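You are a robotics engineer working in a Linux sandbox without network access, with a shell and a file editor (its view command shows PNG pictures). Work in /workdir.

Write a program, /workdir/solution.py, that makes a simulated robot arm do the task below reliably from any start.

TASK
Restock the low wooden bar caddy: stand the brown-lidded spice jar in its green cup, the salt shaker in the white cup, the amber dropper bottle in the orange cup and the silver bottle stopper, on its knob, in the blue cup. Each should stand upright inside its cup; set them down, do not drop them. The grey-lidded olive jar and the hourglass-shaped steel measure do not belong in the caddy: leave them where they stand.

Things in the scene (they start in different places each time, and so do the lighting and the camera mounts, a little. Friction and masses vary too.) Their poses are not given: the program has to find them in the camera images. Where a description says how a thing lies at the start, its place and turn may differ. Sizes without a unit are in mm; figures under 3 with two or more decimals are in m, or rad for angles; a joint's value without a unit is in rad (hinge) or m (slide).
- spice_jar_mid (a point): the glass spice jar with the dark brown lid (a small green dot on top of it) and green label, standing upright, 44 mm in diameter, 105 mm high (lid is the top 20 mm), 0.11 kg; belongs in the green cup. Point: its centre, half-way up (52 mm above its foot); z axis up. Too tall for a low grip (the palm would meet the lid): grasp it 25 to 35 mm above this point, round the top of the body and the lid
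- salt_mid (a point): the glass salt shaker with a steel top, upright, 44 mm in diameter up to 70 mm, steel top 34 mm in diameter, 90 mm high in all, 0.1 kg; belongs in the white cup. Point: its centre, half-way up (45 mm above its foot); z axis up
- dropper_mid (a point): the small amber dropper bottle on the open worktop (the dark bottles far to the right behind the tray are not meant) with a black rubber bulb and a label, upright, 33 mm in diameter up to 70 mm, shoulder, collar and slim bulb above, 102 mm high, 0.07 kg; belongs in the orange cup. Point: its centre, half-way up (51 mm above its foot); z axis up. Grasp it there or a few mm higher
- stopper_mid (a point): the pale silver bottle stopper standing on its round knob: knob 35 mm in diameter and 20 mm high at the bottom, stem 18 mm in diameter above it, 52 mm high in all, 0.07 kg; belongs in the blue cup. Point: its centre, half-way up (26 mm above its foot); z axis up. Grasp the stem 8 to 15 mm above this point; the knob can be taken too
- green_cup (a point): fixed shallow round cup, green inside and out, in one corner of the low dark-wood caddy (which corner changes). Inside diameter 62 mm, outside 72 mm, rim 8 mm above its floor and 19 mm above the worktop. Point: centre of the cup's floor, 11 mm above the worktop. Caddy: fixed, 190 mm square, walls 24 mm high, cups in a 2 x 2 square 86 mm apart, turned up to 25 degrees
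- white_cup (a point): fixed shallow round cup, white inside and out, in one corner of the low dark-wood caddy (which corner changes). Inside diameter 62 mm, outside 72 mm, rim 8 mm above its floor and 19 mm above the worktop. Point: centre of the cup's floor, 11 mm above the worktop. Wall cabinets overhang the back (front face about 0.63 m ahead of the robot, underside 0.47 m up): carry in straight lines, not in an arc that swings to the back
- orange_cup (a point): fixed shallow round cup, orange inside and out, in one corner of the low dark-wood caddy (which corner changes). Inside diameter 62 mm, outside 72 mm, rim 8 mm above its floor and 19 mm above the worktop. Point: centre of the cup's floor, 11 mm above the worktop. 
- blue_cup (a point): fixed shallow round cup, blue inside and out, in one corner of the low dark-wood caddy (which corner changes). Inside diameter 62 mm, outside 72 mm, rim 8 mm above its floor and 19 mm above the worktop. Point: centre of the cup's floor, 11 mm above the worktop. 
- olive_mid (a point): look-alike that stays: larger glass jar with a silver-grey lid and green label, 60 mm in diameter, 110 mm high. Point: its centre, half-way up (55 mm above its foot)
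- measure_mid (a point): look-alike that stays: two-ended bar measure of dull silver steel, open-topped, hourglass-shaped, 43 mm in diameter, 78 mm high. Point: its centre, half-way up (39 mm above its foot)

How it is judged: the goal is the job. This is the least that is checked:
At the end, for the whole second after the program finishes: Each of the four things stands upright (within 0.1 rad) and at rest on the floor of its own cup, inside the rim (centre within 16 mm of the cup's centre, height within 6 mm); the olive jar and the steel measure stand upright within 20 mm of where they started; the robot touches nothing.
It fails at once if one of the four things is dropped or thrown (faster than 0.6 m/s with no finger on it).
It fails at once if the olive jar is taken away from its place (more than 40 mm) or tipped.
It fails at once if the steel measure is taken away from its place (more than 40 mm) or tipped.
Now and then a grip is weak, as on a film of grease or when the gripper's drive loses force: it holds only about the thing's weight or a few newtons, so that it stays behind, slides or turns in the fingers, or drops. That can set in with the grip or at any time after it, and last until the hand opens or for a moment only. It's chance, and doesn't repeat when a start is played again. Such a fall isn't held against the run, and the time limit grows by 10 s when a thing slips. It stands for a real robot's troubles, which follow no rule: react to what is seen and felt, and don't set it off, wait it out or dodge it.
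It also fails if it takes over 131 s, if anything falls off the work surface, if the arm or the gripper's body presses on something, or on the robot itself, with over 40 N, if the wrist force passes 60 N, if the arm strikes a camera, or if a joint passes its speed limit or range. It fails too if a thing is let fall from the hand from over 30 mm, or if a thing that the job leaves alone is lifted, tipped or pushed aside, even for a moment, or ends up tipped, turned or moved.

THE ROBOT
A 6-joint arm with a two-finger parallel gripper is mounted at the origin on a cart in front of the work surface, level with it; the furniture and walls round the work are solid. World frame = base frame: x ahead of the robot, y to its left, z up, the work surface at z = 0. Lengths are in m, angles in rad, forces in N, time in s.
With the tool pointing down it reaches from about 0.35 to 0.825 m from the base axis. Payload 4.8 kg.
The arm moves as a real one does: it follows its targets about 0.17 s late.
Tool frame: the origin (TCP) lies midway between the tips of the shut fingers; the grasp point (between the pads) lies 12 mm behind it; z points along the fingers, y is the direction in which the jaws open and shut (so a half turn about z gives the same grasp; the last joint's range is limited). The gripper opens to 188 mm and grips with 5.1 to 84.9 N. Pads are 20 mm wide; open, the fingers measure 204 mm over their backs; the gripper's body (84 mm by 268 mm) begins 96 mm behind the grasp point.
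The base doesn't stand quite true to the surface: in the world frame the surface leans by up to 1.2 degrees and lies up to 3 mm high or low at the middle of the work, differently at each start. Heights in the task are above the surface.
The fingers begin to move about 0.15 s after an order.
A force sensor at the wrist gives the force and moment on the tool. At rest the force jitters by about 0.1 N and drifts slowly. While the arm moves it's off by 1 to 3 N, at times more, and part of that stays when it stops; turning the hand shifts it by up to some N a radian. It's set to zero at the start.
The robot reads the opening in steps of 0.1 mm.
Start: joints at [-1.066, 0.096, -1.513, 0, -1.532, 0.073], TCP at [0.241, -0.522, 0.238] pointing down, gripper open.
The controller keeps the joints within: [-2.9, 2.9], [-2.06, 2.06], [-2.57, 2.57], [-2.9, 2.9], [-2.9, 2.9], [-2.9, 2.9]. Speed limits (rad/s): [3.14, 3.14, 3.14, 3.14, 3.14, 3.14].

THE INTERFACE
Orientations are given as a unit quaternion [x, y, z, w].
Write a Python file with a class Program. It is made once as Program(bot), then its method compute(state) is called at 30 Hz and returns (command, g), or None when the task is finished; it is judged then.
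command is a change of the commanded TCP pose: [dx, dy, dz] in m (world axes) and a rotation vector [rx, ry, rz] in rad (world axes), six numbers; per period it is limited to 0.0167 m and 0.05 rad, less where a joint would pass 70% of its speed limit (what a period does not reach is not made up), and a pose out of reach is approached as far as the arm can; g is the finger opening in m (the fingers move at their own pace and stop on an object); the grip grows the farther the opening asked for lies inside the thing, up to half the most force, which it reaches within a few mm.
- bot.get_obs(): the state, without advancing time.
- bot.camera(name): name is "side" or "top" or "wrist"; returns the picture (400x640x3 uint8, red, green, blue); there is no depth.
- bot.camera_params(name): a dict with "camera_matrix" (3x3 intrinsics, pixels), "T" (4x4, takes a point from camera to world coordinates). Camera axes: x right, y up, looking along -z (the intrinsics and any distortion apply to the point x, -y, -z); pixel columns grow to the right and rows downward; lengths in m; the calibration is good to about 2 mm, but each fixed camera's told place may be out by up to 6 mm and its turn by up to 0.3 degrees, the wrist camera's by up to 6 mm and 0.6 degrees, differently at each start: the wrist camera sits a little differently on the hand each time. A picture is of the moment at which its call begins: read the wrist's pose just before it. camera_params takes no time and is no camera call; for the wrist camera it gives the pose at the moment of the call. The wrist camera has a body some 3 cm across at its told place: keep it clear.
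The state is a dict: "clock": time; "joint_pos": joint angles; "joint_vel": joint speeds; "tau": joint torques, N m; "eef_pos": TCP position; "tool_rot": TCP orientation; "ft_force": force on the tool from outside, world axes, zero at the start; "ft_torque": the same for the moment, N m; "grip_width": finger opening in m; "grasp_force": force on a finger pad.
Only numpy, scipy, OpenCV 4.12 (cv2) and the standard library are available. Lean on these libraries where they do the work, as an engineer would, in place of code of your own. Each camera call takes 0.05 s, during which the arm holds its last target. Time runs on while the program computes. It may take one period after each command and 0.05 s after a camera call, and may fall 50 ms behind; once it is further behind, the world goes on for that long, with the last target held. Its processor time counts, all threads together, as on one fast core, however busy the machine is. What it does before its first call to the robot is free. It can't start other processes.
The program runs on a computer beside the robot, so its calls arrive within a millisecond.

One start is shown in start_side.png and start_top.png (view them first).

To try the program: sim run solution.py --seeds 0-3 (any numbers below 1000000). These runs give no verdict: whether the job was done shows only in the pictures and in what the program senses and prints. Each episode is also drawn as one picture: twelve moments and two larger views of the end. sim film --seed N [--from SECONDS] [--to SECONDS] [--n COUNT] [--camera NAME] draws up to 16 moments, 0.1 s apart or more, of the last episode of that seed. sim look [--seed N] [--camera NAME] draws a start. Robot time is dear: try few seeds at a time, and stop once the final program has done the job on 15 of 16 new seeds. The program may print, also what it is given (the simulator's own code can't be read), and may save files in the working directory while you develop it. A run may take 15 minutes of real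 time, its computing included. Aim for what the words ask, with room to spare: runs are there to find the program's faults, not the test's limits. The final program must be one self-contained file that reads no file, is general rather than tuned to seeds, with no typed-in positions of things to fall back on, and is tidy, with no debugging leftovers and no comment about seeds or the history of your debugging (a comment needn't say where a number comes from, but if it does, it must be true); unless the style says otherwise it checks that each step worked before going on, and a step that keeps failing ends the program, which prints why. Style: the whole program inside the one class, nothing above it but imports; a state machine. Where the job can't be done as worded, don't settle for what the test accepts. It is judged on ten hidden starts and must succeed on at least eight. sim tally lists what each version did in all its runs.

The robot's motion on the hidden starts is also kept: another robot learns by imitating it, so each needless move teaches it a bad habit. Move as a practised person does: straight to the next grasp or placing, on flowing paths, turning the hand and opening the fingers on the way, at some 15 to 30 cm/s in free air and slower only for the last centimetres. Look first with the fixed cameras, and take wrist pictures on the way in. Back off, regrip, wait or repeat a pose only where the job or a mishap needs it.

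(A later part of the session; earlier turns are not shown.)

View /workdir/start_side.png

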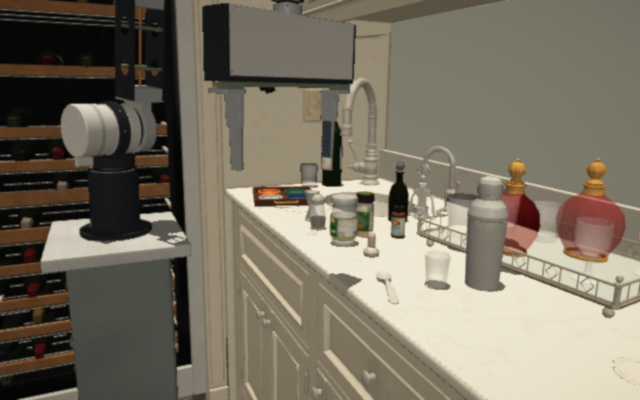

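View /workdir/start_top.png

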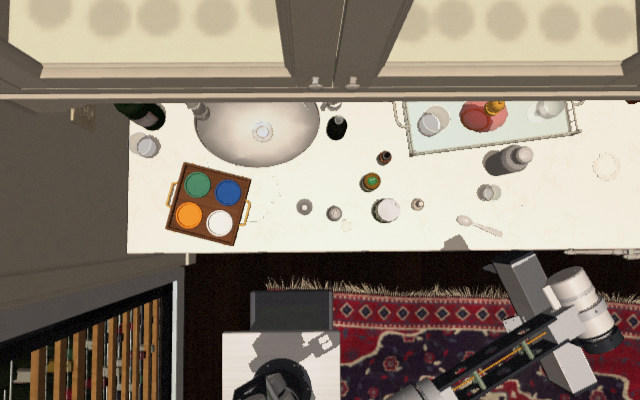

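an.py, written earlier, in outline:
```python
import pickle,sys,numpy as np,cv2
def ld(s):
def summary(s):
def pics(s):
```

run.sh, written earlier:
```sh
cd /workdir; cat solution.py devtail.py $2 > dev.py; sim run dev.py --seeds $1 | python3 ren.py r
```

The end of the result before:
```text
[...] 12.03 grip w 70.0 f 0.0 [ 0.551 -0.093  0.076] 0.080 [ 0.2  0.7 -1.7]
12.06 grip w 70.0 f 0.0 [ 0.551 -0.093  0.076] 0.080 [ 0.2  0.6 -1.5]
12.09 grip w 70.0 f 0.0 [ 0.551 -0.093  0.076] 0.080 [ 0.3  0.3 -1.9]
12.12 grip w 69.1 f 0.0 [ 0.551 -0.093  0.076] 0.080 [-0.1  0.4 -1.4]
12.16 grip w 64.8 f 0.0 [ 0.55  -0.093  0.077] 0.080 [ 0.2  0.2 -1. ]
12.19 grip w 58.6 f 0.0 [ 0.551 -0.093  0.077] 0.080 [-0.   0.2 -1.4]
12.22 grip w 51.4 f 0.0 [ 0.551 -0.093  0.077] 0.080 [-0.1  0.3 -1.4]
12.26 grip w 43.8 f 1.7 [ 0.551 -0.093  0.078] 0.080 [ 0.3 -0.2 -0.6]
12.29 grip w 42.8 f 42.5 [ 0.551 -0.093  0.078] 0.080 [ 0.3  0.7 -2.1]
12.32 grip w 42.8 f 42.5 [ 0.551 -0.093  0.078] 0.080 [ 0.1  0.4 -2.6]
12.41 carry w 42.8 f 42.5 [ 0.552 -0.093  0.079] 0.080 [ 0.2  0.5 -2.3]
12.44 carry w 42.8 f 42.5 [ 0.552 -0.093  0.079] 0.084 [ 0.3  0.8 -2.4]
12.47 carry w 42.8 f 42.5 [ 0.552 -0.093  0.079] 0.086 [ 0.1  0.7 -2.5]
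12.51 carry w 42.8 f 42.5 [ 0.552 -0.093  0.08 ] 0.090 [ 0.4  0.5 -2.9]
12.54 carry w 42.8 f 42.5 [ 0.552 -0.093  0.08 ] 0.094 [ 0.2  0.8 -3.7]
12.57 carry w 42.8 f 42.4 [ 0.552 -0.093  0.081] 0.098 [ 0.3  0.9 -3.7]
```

```bash
cd /workdir && md5sum solution.py && sim run solution.py --seeds 200-207
```

```text
88e9ae6229427702f5ffa54bda23568f  solution.py
seed 200: ran (27.91 s, 0.69 s of it while the program computed)
  peaks (forces smoothed over 0.04 s; joint_speed as a share of its limit): {'wrist_N': 11.27, 'joint_speed': 0.23}
  printed:
    26.6 s: all four things stand in their cups
seed 201: ran (30.32 s, 0.79 s of it while the program computed)
  peaks (forces smoothed over 0.04 s; joint_speed as a share of its limit): {'wrist_N': 10.31, 'joint_speed': 0.22}
  printed:
    12.8 s: the stopper is slipping; setting it down
    23.3 s: the dropper bottle is slipping; setting it down
    29.0 s: all four things stand in their cups
seed 202: ran (25.11 s, 0.76 s of it while the program computed)
  peaks (forces smoothed over 0.04 s; joint_speed as a share of its limit): {'wrist_N': 11.38, 'joint_speed': 0.27}
  printed:
    23.8 s: all four things stand in their cups
seed 203: ran (24.13 s, 0.73 s of it while the program computed)
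  peaks (forces smoothed over 0.04 s; joint_speed as a share of its limit): {'wrist_N': 10.27, 'joint_speed': 0.45}
  printed:
    22.8 s: all four things stand in their cups
seed 204: ran (29.69 s, 0.78 s of it while the program computed)
  peaks (forces smoothed over 0.04 s; joint_speed as a share of its limit): {'wrist_N': 12.45, 'joint_speed': 0.22}
  printed:
    28.3 s: all four things stand in their cups
seed 205: ran (34.46 s, 0.82 s of it while the program computed)
  peaks (forces smoothed over 0.04 s; joint_speed as a share of its limit): {'wrist_N': 13.4, 'joint_speed': 0.26}
  printed:
    4.3 s: the dropper bottle is slipping; setting it down
    33.1 s: all four things stand in their cups
seed 206: ran (30.4 s, 0.87 s of it while the program computed)
  peaks (forces smoothed over 0.04 s; joint_speed as a share of its limit): {'wrist_N': 12.14, 'joint_speed': 0.22}
  printed:
    17.2 s: the salt shaker is slipping; setting it down
    29.1 s: all four things stand in their cups
seed 207: ran (27.29 s, 0.78 s of it while the program computed)
  peaks (forces smoothed over 0.04 s; joint_speed as a share of its limit): {'wrist_N': 12.76, 'joint_speed': 0.47}
  printed:
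    25.9 s: all four things stand in their cups
seed 200 drawn, picture: /workdir/pics/film_97_200.png
seed 201 drawn, picture: /workdir/pics/film_97_201.png
seed 202 drawn, picture: /workdir/pics/film_97_202.png
seed 203 drawn, picture: /workdir/pics/film_97_203.png
seed 204 drawn, picture: /workdir/pics/film_97_204.png
seed 205 drawn, picture: /workdir/pics/film_97_205.png
seed 206 drawn, picture: /workdir/pics/film_97_206.png
seed 207 drawn, picture: /workdir/pics/film_97_207.png
8 run
```

```bash
cd /workdir && cat > ends.py <<'E'
import cv2,sys,glob,numpy as np,os
o=[]
for s in sys.argv[1:]:
    f=max(glob.glob(f'pics/film_*_{s}.png'),key=os.path.getmtime);im=cv2.imread(f)[675:]
    a=np.hstack([im[:400,60:540],im[80:330,660:1160][:,:].repeat(1,0).copy() if 0 else cv2.resize(im[80:330,660:1100],(704,400))])
    cv2.putText(a,s,(5,390),0,1,(0,0,255),2);o.append(cv2.resize(a,None,fx=.8,fy=.8,interpolation=cv2.INTER_AREA))
cv2.imwrite('m0.png',np.vstack([np.hstack(o[i:i+2]) for i in range(0,len(o),2)]))
E
python3 ends.py 200 201 202 203 204 205 206 207; sim film --seed 201 --from 11.9 --to 13.4 --n 8 --camera wrist; sim film --seed 205 --from 3.2 --to 6.2 --n 12 --camera wrist; sim film --seed 206 --from 16 --to 18.2 --n 12 --camera wrist
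```

View /workdir/m0.png

```text
picture: /workdir/pics/part_5_201.png
picture: /workdir/pics/part_6_205.png
picture: /workdir/pics/part_7_206.png
```

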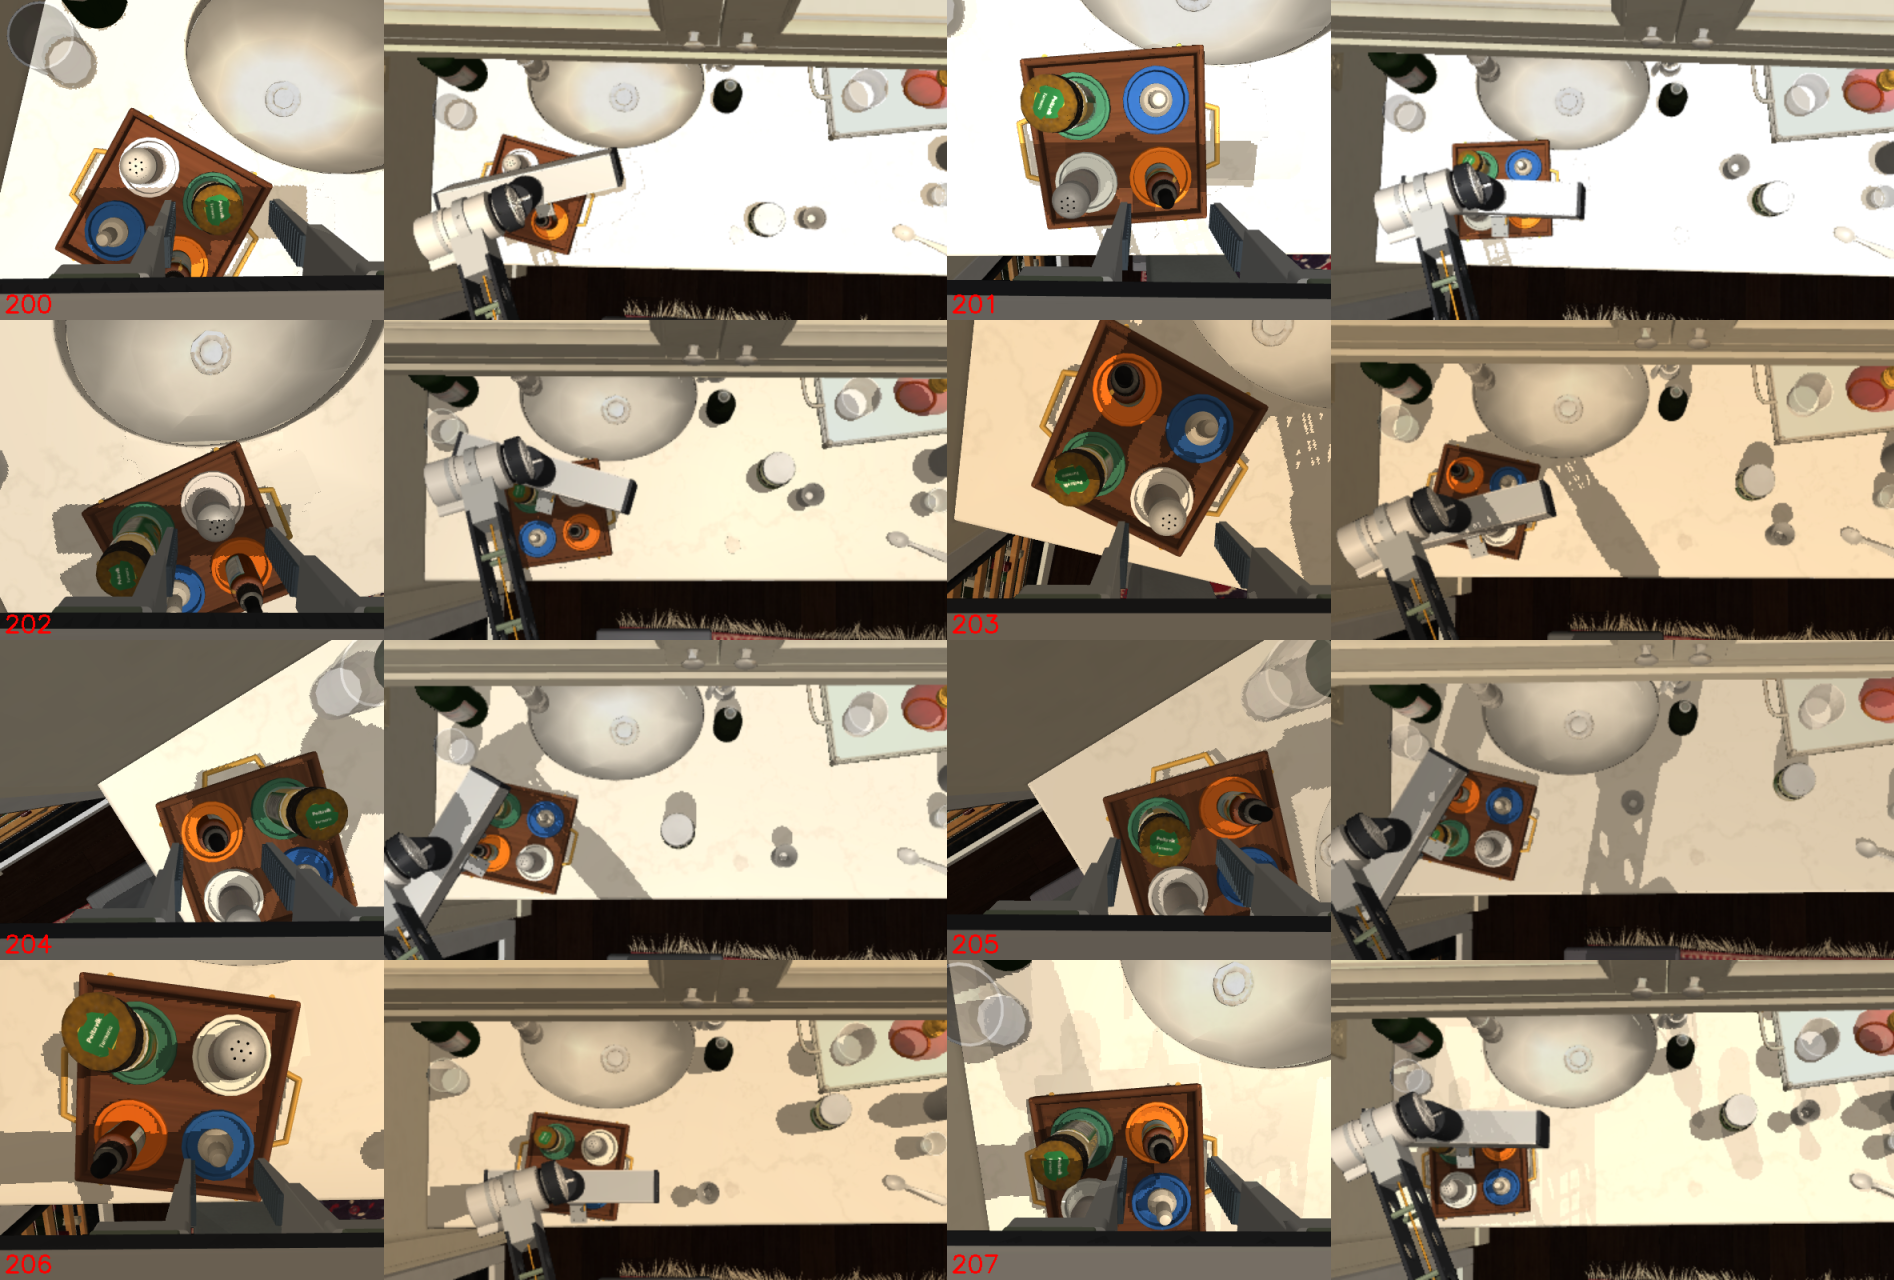

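View /workdir/pics/part_5_201.png

View /workdir/pics/part_6_205.png

View /workdir/pics/part_7_206.png

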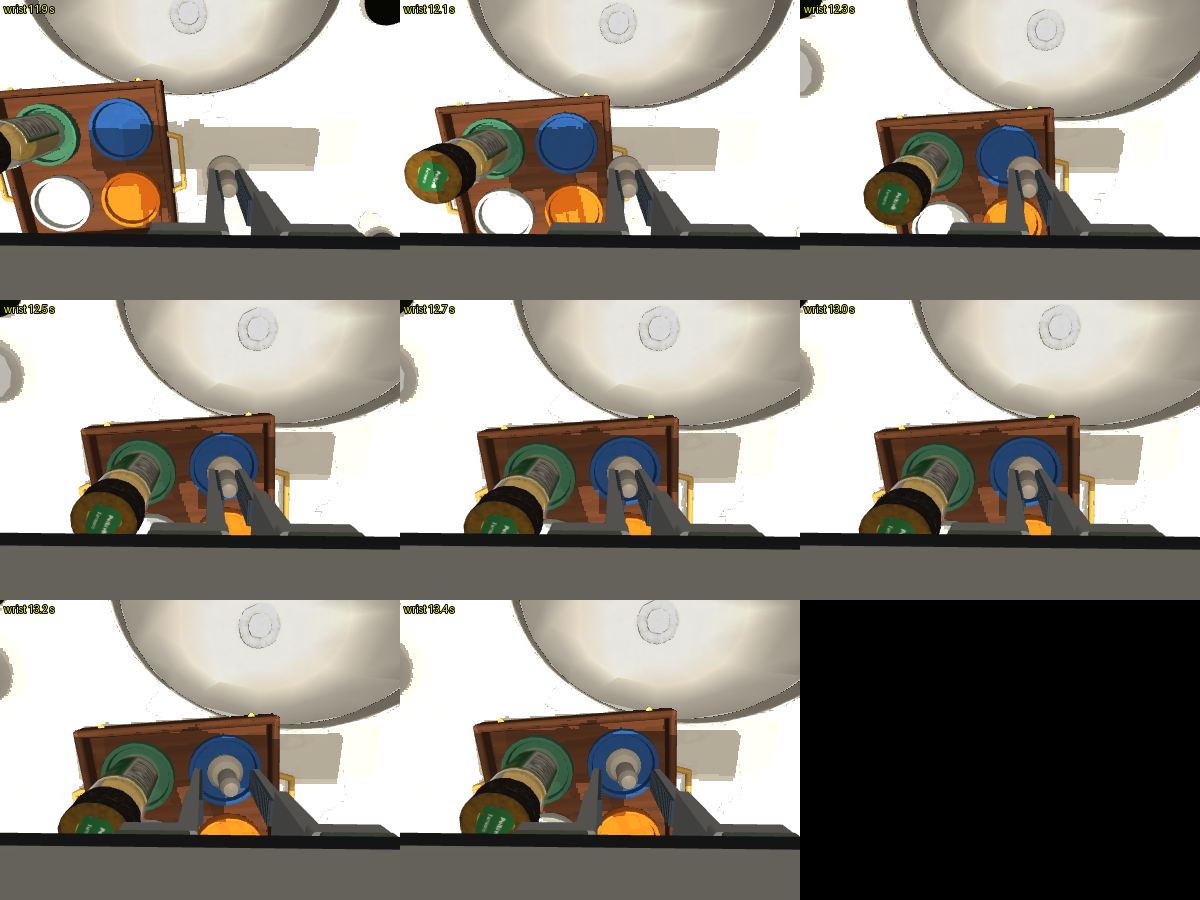

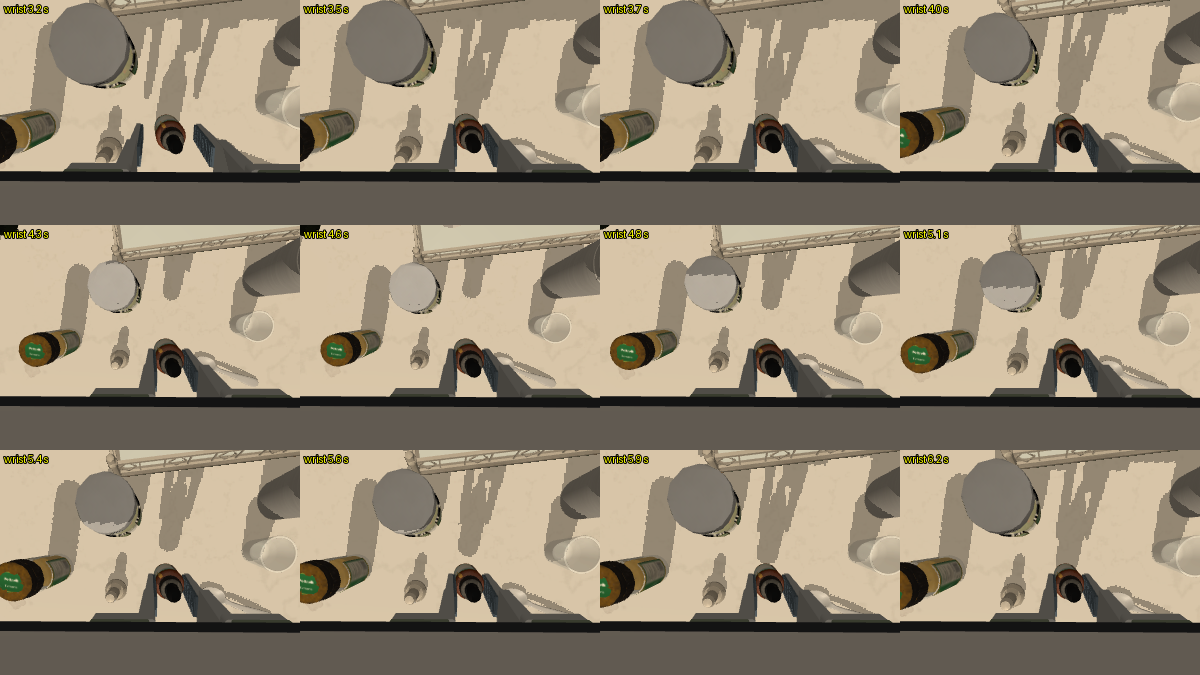

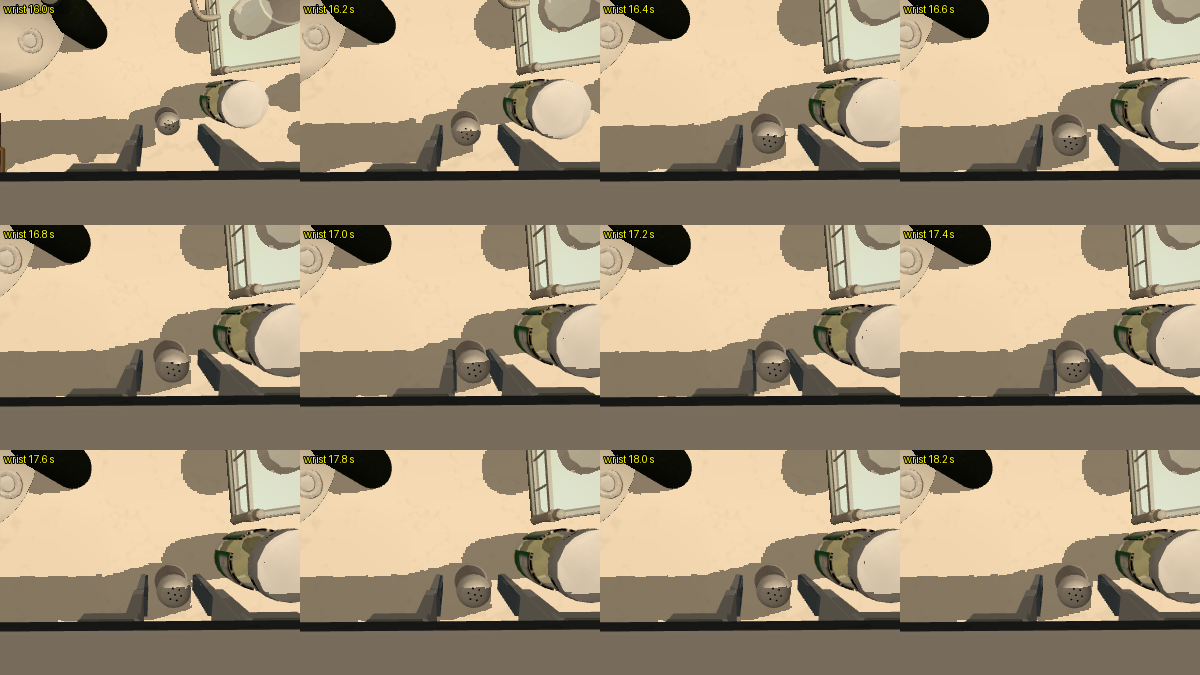

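```bash
cd /workdir && bash run.sh 201,206 | grep -v drawn; python3 - <<'E'
from an import *
for s in (201,206,100,101,102,103):
    L,P=ld(s);print('==',s)
    cur=None
    for p in P:
        for m in p['m']:
            if m[0]=='load' and m[3]==12:
                if p['held']!=cur or p['state']=='grip': print('\n',p['held'][:5],end=' ');cur=p['held']
                print('%.2f%s'%(m[1],m[2].round(1)),end=' ')
            elif m[0]=='load': print('<%.2f>'%m[1],end='')
    print()
    for n in ('spice jar','salt shaker','dropper bottle','stopper'):
        c=[l['st'] for l in L if l['state']=='carry' and l['thing']==n];print(n[:5],'w %.1f-%.1f fmin %.1f'%(1e3*min(o['grip_width'] for o in c),1e3*max(o['grip_width'] for o in c),min(o['grasp_force'] for o in c)),end=' | ')
    print()
E
```

```text
seed 201: ran (31.08 s, 0.83 s of it while the program computed)
  peaks (forces smoothed over 0.04 s; joint_speed as a share of its limit): {'wrist_N': 11.58, 'joint_speed': 0.22}
  printed:
    3.4 s: the spice jar is slipping; setting it down
    24.2 s: the dropper bottle is slipping; setting it down
    29.5 s: all four things stand in their cups
seed 206: ran (29.14 s, 0.96 s of it while the program computed)
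  peaks (forces smoothed over 0.04 s; joint_speed as a share of its limit): {'wrist_N': 11.76, 'joint_speed': 0.22}
  printed:
    27.6 s: all four things stand in their cups
2 run
== 201

 spice 0.62[ 0.2 -3. ] 
 spice 0.59[ 1.7 -1.1] 0.59[ 1.7 -1.1] 0.58[ 1.8 -1.1] 0.53[ 1.5 -0.6] 0.56[ 1.8 -0.3] 0.56[1.7 0.3] 0.55[1.7 0.7] 0.49[1.1 0.8] 
 stopp 0.72[-0.5  0.2] 0.72[-0.4  0.8] 0.72[-0.2 -0.2] 0.40[ 0.  -0.1] 
 salt  0.42[1.1 0.7] 0.40[0.9 1. ] 0.49[1.3 0.2] 0.45[1.1 0.8] 0.46[ 3.3 -0.9] 
 dropp 0.68[-2.8 -0.8] 
 dropp 0.68[0.9 0.2] 0.68[0.9 0.2] 0.65[0.7 0.4] 0.67[0.8 0.4] 0.65[1.  0.4] 
spice w 43.0-43.8 fmin 3.7 | salt  w 36.5-36.5 fmin 41.8 | dropp w 31.4-31.8 fmin 6.9 | stopp w 15.6-15.6 fmin 41.7 | 
== 206

 dropp 0.63[1.5 2.6] 0.67[1.4 2.3] 0.70[0.1 2. ] 0.67[4.4 1.7] 0.63[4.8 1.8] 
 spice 0.47[3.3 2.2] 0.48[3.5 1.7] 0.48[3.5 2. ] 0.48[3.2 2.5] 0.42[3.2 2.7] 
 salt  0.50[-2.1  1.2] 0.48[-2.2  1.1] 0.55[-2.2  1. ] 0.55[-2.2  0.9] 0.46[-2.1  0.8] 
 stopp 0.51[-1.6 -0.1] 0.54[-2.2  0.6] 0.57[-1.2  0.2] 0.58[-1.   0.1] 0.41[-1.3 -0.5] 0.37[-1.8 -0.8] 
spice w 43.1-43.1 fmin 42.4 | salt  w 36.7-36.7 fmin 41.9 | dropp w 31.5-31.5 fmin 42.4 | stopp w 16.3-16.3 fmin 41.4 | 
== 100

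 stopp 0.64[1.8 0.9] 0.71[1.1 0.9] 0.60[ 0.2 -1.6] 0.66[ 0.2 -0.3] 0.67[ 0.3 -0.8] 0.59[ 1.  -1.1] 0.27[ 0.  -2.4] <0.27><0.22><0.11><0.10>
 spice 0.56[0.9 1.5] 
 spice 0.57[0.5 0.5] 0.56[0.6 0.5] 0.56[0.6 0.5] 0.55[0.7 0.5] 
 dropp 0.73[-1.8  1.7] 0.73[-1.7  1.5] 0.74[-1.8  1.6] 0.75[-1.9  1.5] 0.64[-1.6  1.5] 
 salt  0.51[-3.9 -0.5] 0.52[-3.7 -0.6] 0.54[-3.9 -0.2] 0.54[-3.7 -0.5] 0.55[-3.6 -0.4] 0.55[-3.5 -0.4] 0.46[-3.7 -0.2] 
spice w 42.8-43.7 fmin 7.4 | salt  w 36.2-36.2 fmin 41.8 | dropp w 31.4-31.4 fmin 42.4 | stopp w 15.6-15.9 fmin 42.4 | 
== 101

 salt  0.44[-2.1 -0.6] 0.37[-1. -0.] 0.38[-0.9  0. ] 0.35[-1.1 -0.3] 0.38[-0.8 -0.6] 0.37[-0.5 -0.5] 0.21[-1.2 -0.5] 
 spice 0.50[-1.9  3.1] 0.51[-1.7  2.3] 0.52[-2.   2.7] 0.51[-1.7  2.8] 
 stopp 0.71[-0.5 -0.1] 0.70[-0.4  0.4] 0.67[-0.3 -0.1] 0.67[-0.1 -0.1] 0.28[-0.6 -0.3] 
 dropp 0.66[-0.2  2.2] 0.69[0. 2.] 0.66[-0.1  2.3] 0.64[-0.2  2.3] 0.66[-0.2  2.3] 0.60[-0.3  2.5] 
spice w 43.1-43.1 fmin 42.4 | salt  w 36.2-36.2 fmin 41.8 | dropp w 31.6-31.6 fmin 42.4 | stopp w 15.7-15.7 fmin 42.4 | 
== 102

 stopp 0.70[ 0.1 -1.8] 0.65[ 0.1 -1.5] 0.58[ 0.8 -1.9] 0.55[ 0.2 -1.7] 0.49[ 0.1 -1.7] 0.48[-0.2 -1.9] 0.34[ 0.1 -1.7] 
 salt  0.35[0.9 0.7] 0.33[0.4 0.9] 0.35[1.1 1. ] 0.34[1.3 0.1] 0.33[1.  0.6] 0.36[1.1 0.5] 0.23[1.5 1. ] 
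 spice 0.58[-1.8 -0.9] 0.56[-1.6 -1. ] 0.56[-1.4 -0.9] 0.52[-1.2 -0.8] 
 dropp 0.71[ 0.5 -1.1] 0.69[ 0.7 -1.3] 0.71[ 0.7 -1.2] 0.73[ 0.7 -1. ] 0.73[ 0.9 -1.1] 0.61[ 1.1 -1.1] 
spice w 43.0-43.0 fmin 42.4 | salt  w 36.5-36.5 fmin 41.8 | dropp w 31.3-31.3 fmin 42.4 | stopp w 15.9-15.9 fmin 42.4 | 
== 103

 dropp 0.77[ 0.1 -1.2] 0.76[ 0.  -0.6] 0.75[ 0.1 -0. ] 0.73[0.1 0.2] 0.68[-0.1  0.2] 0.74[-0.1  0.1] 0.66[-0.1  0.2] 
 spice 0.58[1.5 1. ] 0.52[0.8 0.7] 0.56[1.3 0.2] 0.47[1.3 0.7] 
 stopp 0.70[-1.  -0.1] 0.70[-1.2  0.2] 0.71[-0.9 -0. ] 0.52[-1.  -0.1] 
 salt  0.48[ 2.1 -0.6] 0.35[ 0.3 -0.5] 0.37[ 0.1 -1.1] 0.36[ 0.4 -1.2] 0.46[ 1.3 -0.8] 0.38[2.7 0.2] 
spice w 43.1-43.1 fmin 42.4 | salt  w 36.9-36.9 fmin 41.8 | dropp w 31.3-31.3 fmin 42.4 | stopp w 16.2-16.2 fmin 42.3 |
```

```bash
cd /workdir && md5sum solution.py && sim run solution.py --seeds 208-215 | grep -v drawn; python3 ends.py 208 209 210 211 212 213 214 215
```

View /workdir/m0.png

```text
88e9ae6229427702f5ffa54bda23568f  solution.py
seed 208: ran (28.54 s, 0.72 s of it while the program computed)
  peaks (forces smoothed over 0.04 s; joint_speed as a share of its limit): {'wrist_N': 14.71, 'joint_speed': 0.2}
  printed:
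    27.2 s: all four things stand in their cups
seed 209: ran (31.65 s, 0.95 s of it while the program computed)
  peaks (forces smoothed over 0.04 s; joint_speed as a share of its limit): {'wrist_N': 12.88, 'joint_speed': 0.4}
  printed:
    23.5 s: the salt shaker is slipping; setting it down
    30.3 s: all four things stand in their cups
seed 210: ran (27.27 s, 0.68 s of it while the program computed)
  peaks (forces smoothed over 0.04 s; joint_speed as a share of its limit): {'wrist_N': 12.89, 'joint_speed': 0.21}
  printed:
    25.9 s: all four things stand in their cups
seed 211: ran (24.96 s, 0.72 s of it while the program computed)
  peaks (forces smoothed over 0.04 s; joint_speed as a share of its limit): {'wrist_N': 18.78, 'joint_speed': 0.27}
  printed:
    23.6 s: all four things stand in their cups
seed 212: ran (28.32 s, 0.76 s of it while the program computed)
  peaks (forces smoothed over 0.04 s; joint_speed as a share of its limit): {'wrist_N': 12.5, 'joint_speed': 0.23}
  printed:
    27.0 s: all four things stand in their cups
seed 213: ran (29.02 s, 0.74 s of it while the program computed)
  peaks (forces smoothed over 0.04 s; joint_speed as a share of its limit): {'wrist_N': 11.25, 'joint_speed': 0.24}
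  printed:
    27.7 s: all four things stand in their cups
seed 214: ran (25.4 s, 0.72 s of it while the program computed)
  peaks (forces smoothed over 0.04 s; joint_speed as a share of its limit): {'wrist_N': 10.76, 'joint_speed': 0.22}
  printed:
    24.1 s: all four things stand in their cups
seed 215: ran (26.65 s, 0.67 s of it while the program computed)
  peaks (forces smoothed over 0.04 s; joint_speed as a share of its limit): {'wrist_N': 14.14, 'joint_speed': 0.26}
  printed:
    3.2 s: the stopper is slipping; setting it down
    4.6 s: the stopper is slipping; setting it down
    25.3 s: all four things stand in their cups
8 run
```

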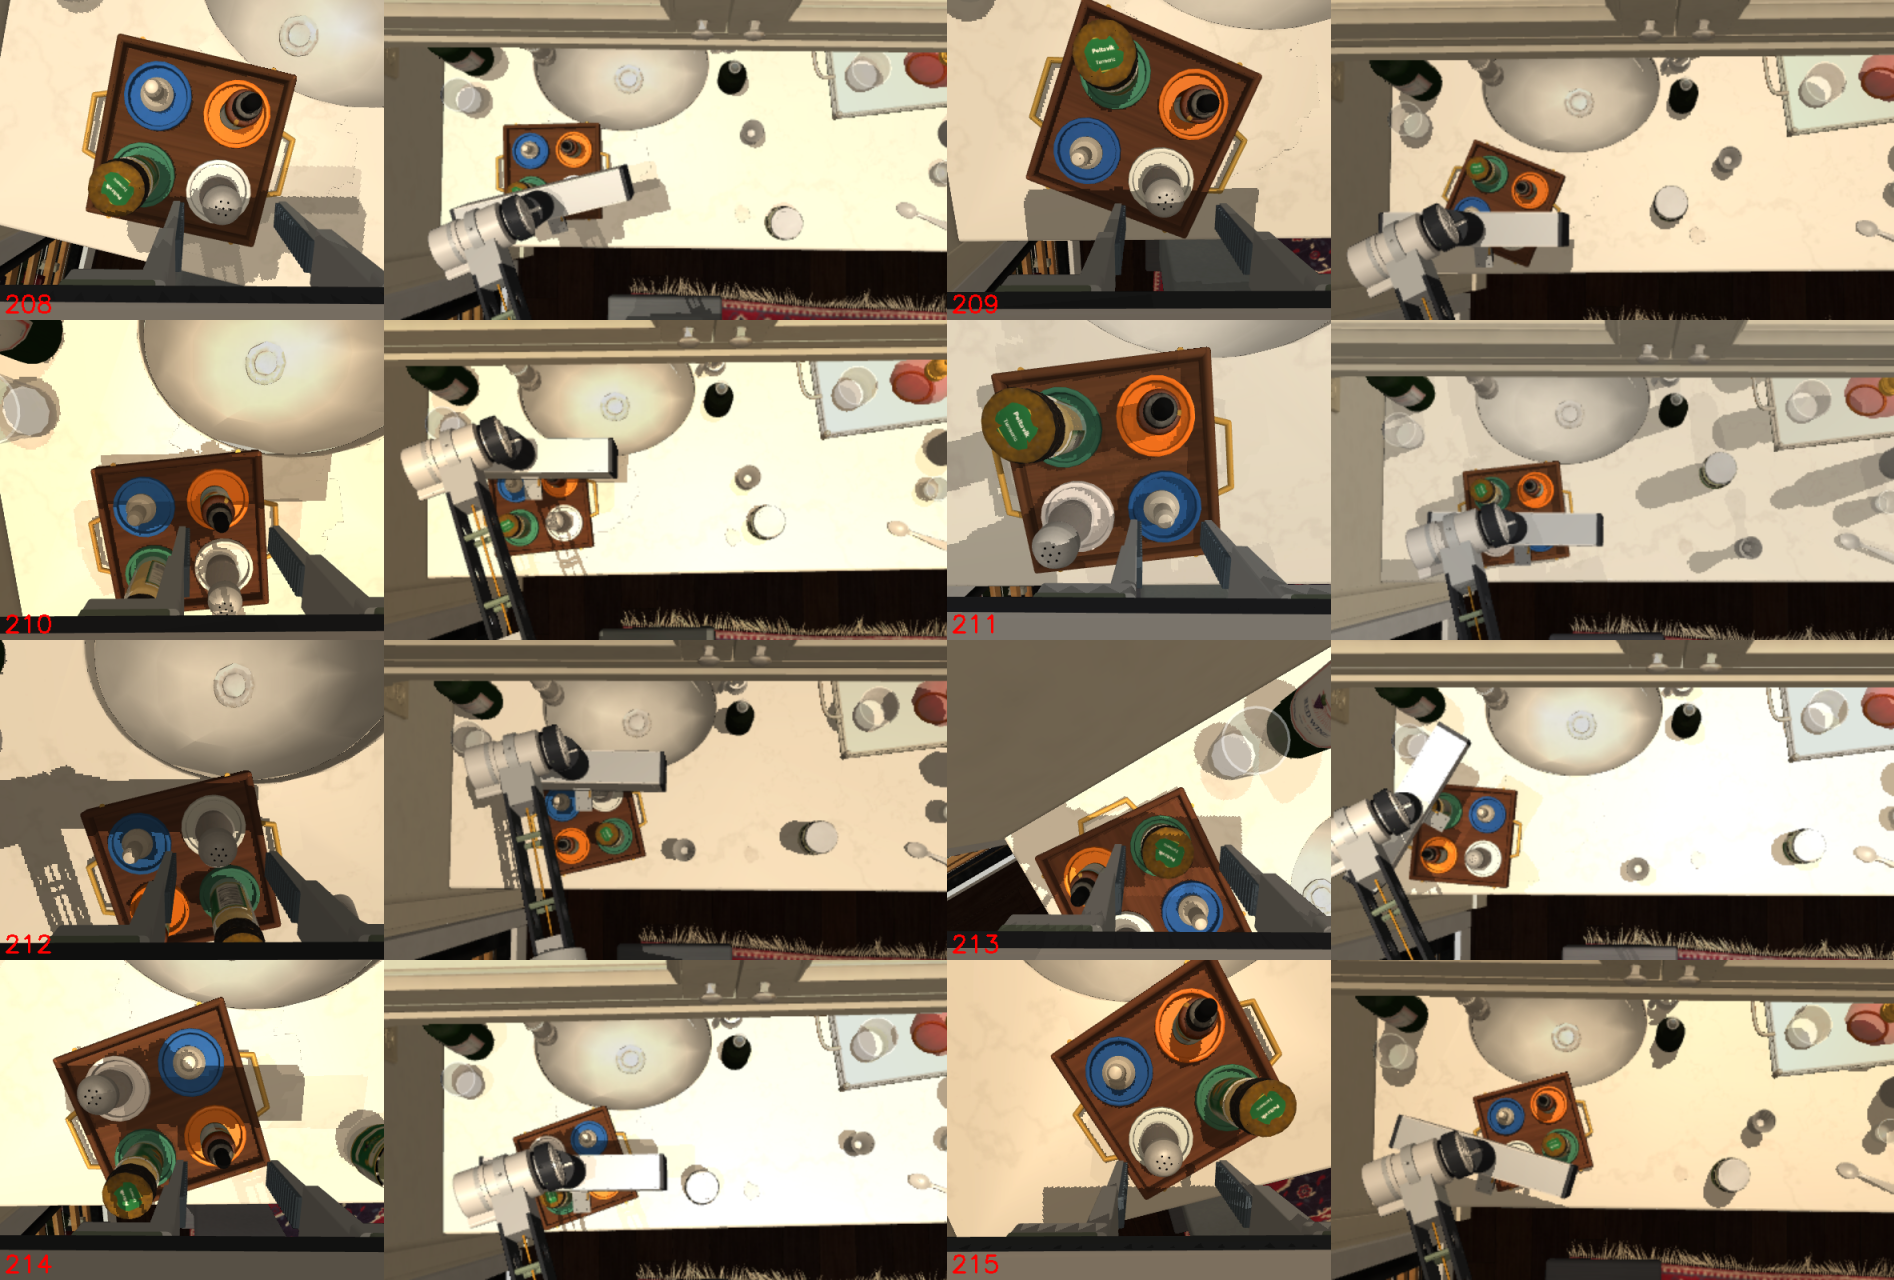

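```bash
cd /workdir && sim film --seed 215 --from 2.8 --to 6.1 --n 12 --camera wrist; sim tally | tail -4; bash run.sh 215 | grep -v drawn; python3 - <<'E'
from an import *
L,P=ld(215)
for n in ('spice jar','salt shaker','dropper bottle','stopper'):
    c=[l['st'] for l in L if l['state'] in('carry','brake') and l['thing']==n];print(n[:5],'w %.1f-%.1f fmin %.1f'%(1e3*min(o['grip_width'] for o in c),1e3*max(o['grip_width'] for o in c),min(o['grasp_force'] for o in c)))
for l in L:
    t=l['st']['clock']
    if 2.8<t<3.6: print('%.2f'%t,l['state'],'w %.1f f %.1f'%(l['st']['grip_width']*1e3,l['st']['grasp_force']),l['st']['ft_force'].round(1))
E
ls -t pics | head -3
```

```text
picture: /workdir/pics/part_8_215.png
version 9, dev.py: 3 runs, on seeds 10,14,36; peak wrist force 14 N, highest fall 115 mm, largest shift of a thing to be left alone 0 mm
version 10, dev.py: 3 runs, on seeds 14,36,47; peak wrist force 24 N, highest fall 43 mm, largest shift of a thing to be left alone 0 mm
version 11, dev.py: 6 runs, on seeds 100-103,201,206; peak wrist force 14 N, highest fall 0 mm, largest shift of a thing to be left alone 0 mm
version 12, solution.py as it stands: 16 runs, on seeds 200-215; peak wrist force 19 N, highest fall 0 mm, largest shift of a thing to be left alone 0 mm
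seed 215: ran (23.92 s, 0.83 s of it while the program computed)
  peaks (forces smoothed over 0.04 s; joint_speed as a share of its limit): {'wrist_N': 12.84, 'joint_speed': 0.26}
  printed:
    22.4 s: all four things stand in their cups
1 run
spice w 43.1-43.1 fmin 42.4
salt  w 37.0-37.0 fmin 41.8
dropp w 31.5-31.5 fmin 42.4
stopp w 16.2-16.2 fmin 42.0
2.81 grip w 44.0 f 0.0 [-0.4  0.4 -1.4]
2.84 grip w 44.0 f 0.0 [ 0.5  0.  -1.3]
2.88 grip w 44.0 f 0.0 [ 0.1  0.1 -0.6]
2.91 grip w 44.0 f 0.0 [-0.4  0.2 -0.4]
2.94 grip w 43.1 f 0.0 [-0.3  0.1 -0.1]
2.98 grip w 38.8 f 0.0 [-1.3 -0.7 -0. ]
3.01 grip w 32.6 f 0.0 [-0.5  0.   0. ]
3.04 grip w 25.4 f 0.0 [-0.6  0.1 -0.1]
3.08 grip w 17.8 f 0.4 [-0.6  0.2  0. ]
3.11 grip w 16.2 f 42.0 [-0.5 -0.5  0.6]
3.14 grip w 16.2 f 42.1 [-0.7  0.   2.3]
3.23 carry w 16.2 f 42.0 [-0.6 -0.1  1.3]
3.26 carry w 16.2 f 42.1 [-0.6 -0.5  2.1]
3.29 carry w 16.2 f 42.1 [-0.7 -0.5  2.6]
3.33 carry w 16.2 f 42.1 [-0.6 -0.7  2.5]
3.36 carry w 16.2 f 42.1 [-0.6 -0.7  2.6]
3.39 carry w 16.2 f 42.1 [-0.6 -0.4  2.5]
3.42 carry w 16.2 f 42.1 [ 0.8 -1.9  1.3]
3.46 carry w 16.2 f 42.0 [ 0.5 -1.6 -0.9]
3.49 carry w 16.2 f 42.0 [-0.5 -0.5 -1.8]
3.52 carry w 16.2 f 42.0 [-0.8 -0.7 -2.9]
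3.56 carry w 16.2 f 42.0 [-2.9  1.8 -1.2]
film_108_215.png
part_8_215.png
film_107_215.png
```

View /workdir/pics/part_8_215.png

```bash
cd /workdir && md5sum solution.py; grep -n -i "seed\|debug\|open(" solution.py; python3 -c "
import ast;t=ast.parse(open('solution.py').read());print([type(n).__name__ for n in t.body])"
```

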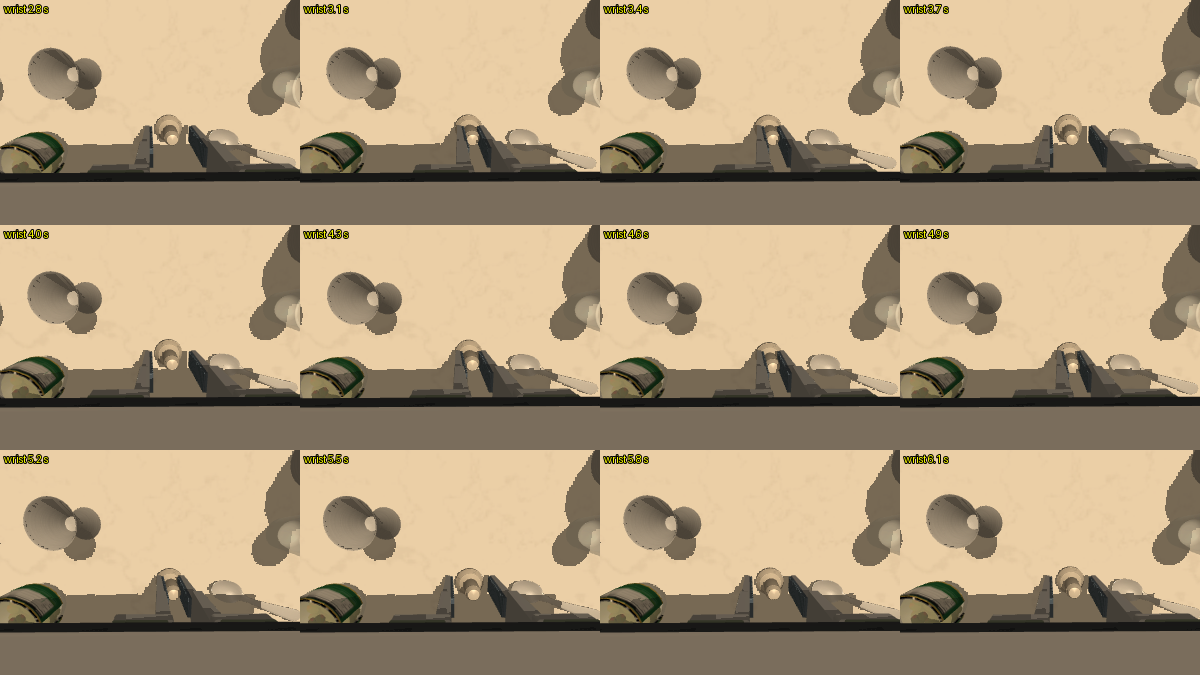

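```text
88e9ae6229427702f5ffa54bda23568f  solution.py
['Import', 'Import', 'Import', 'ImportFrom', 'ClassDef']
```

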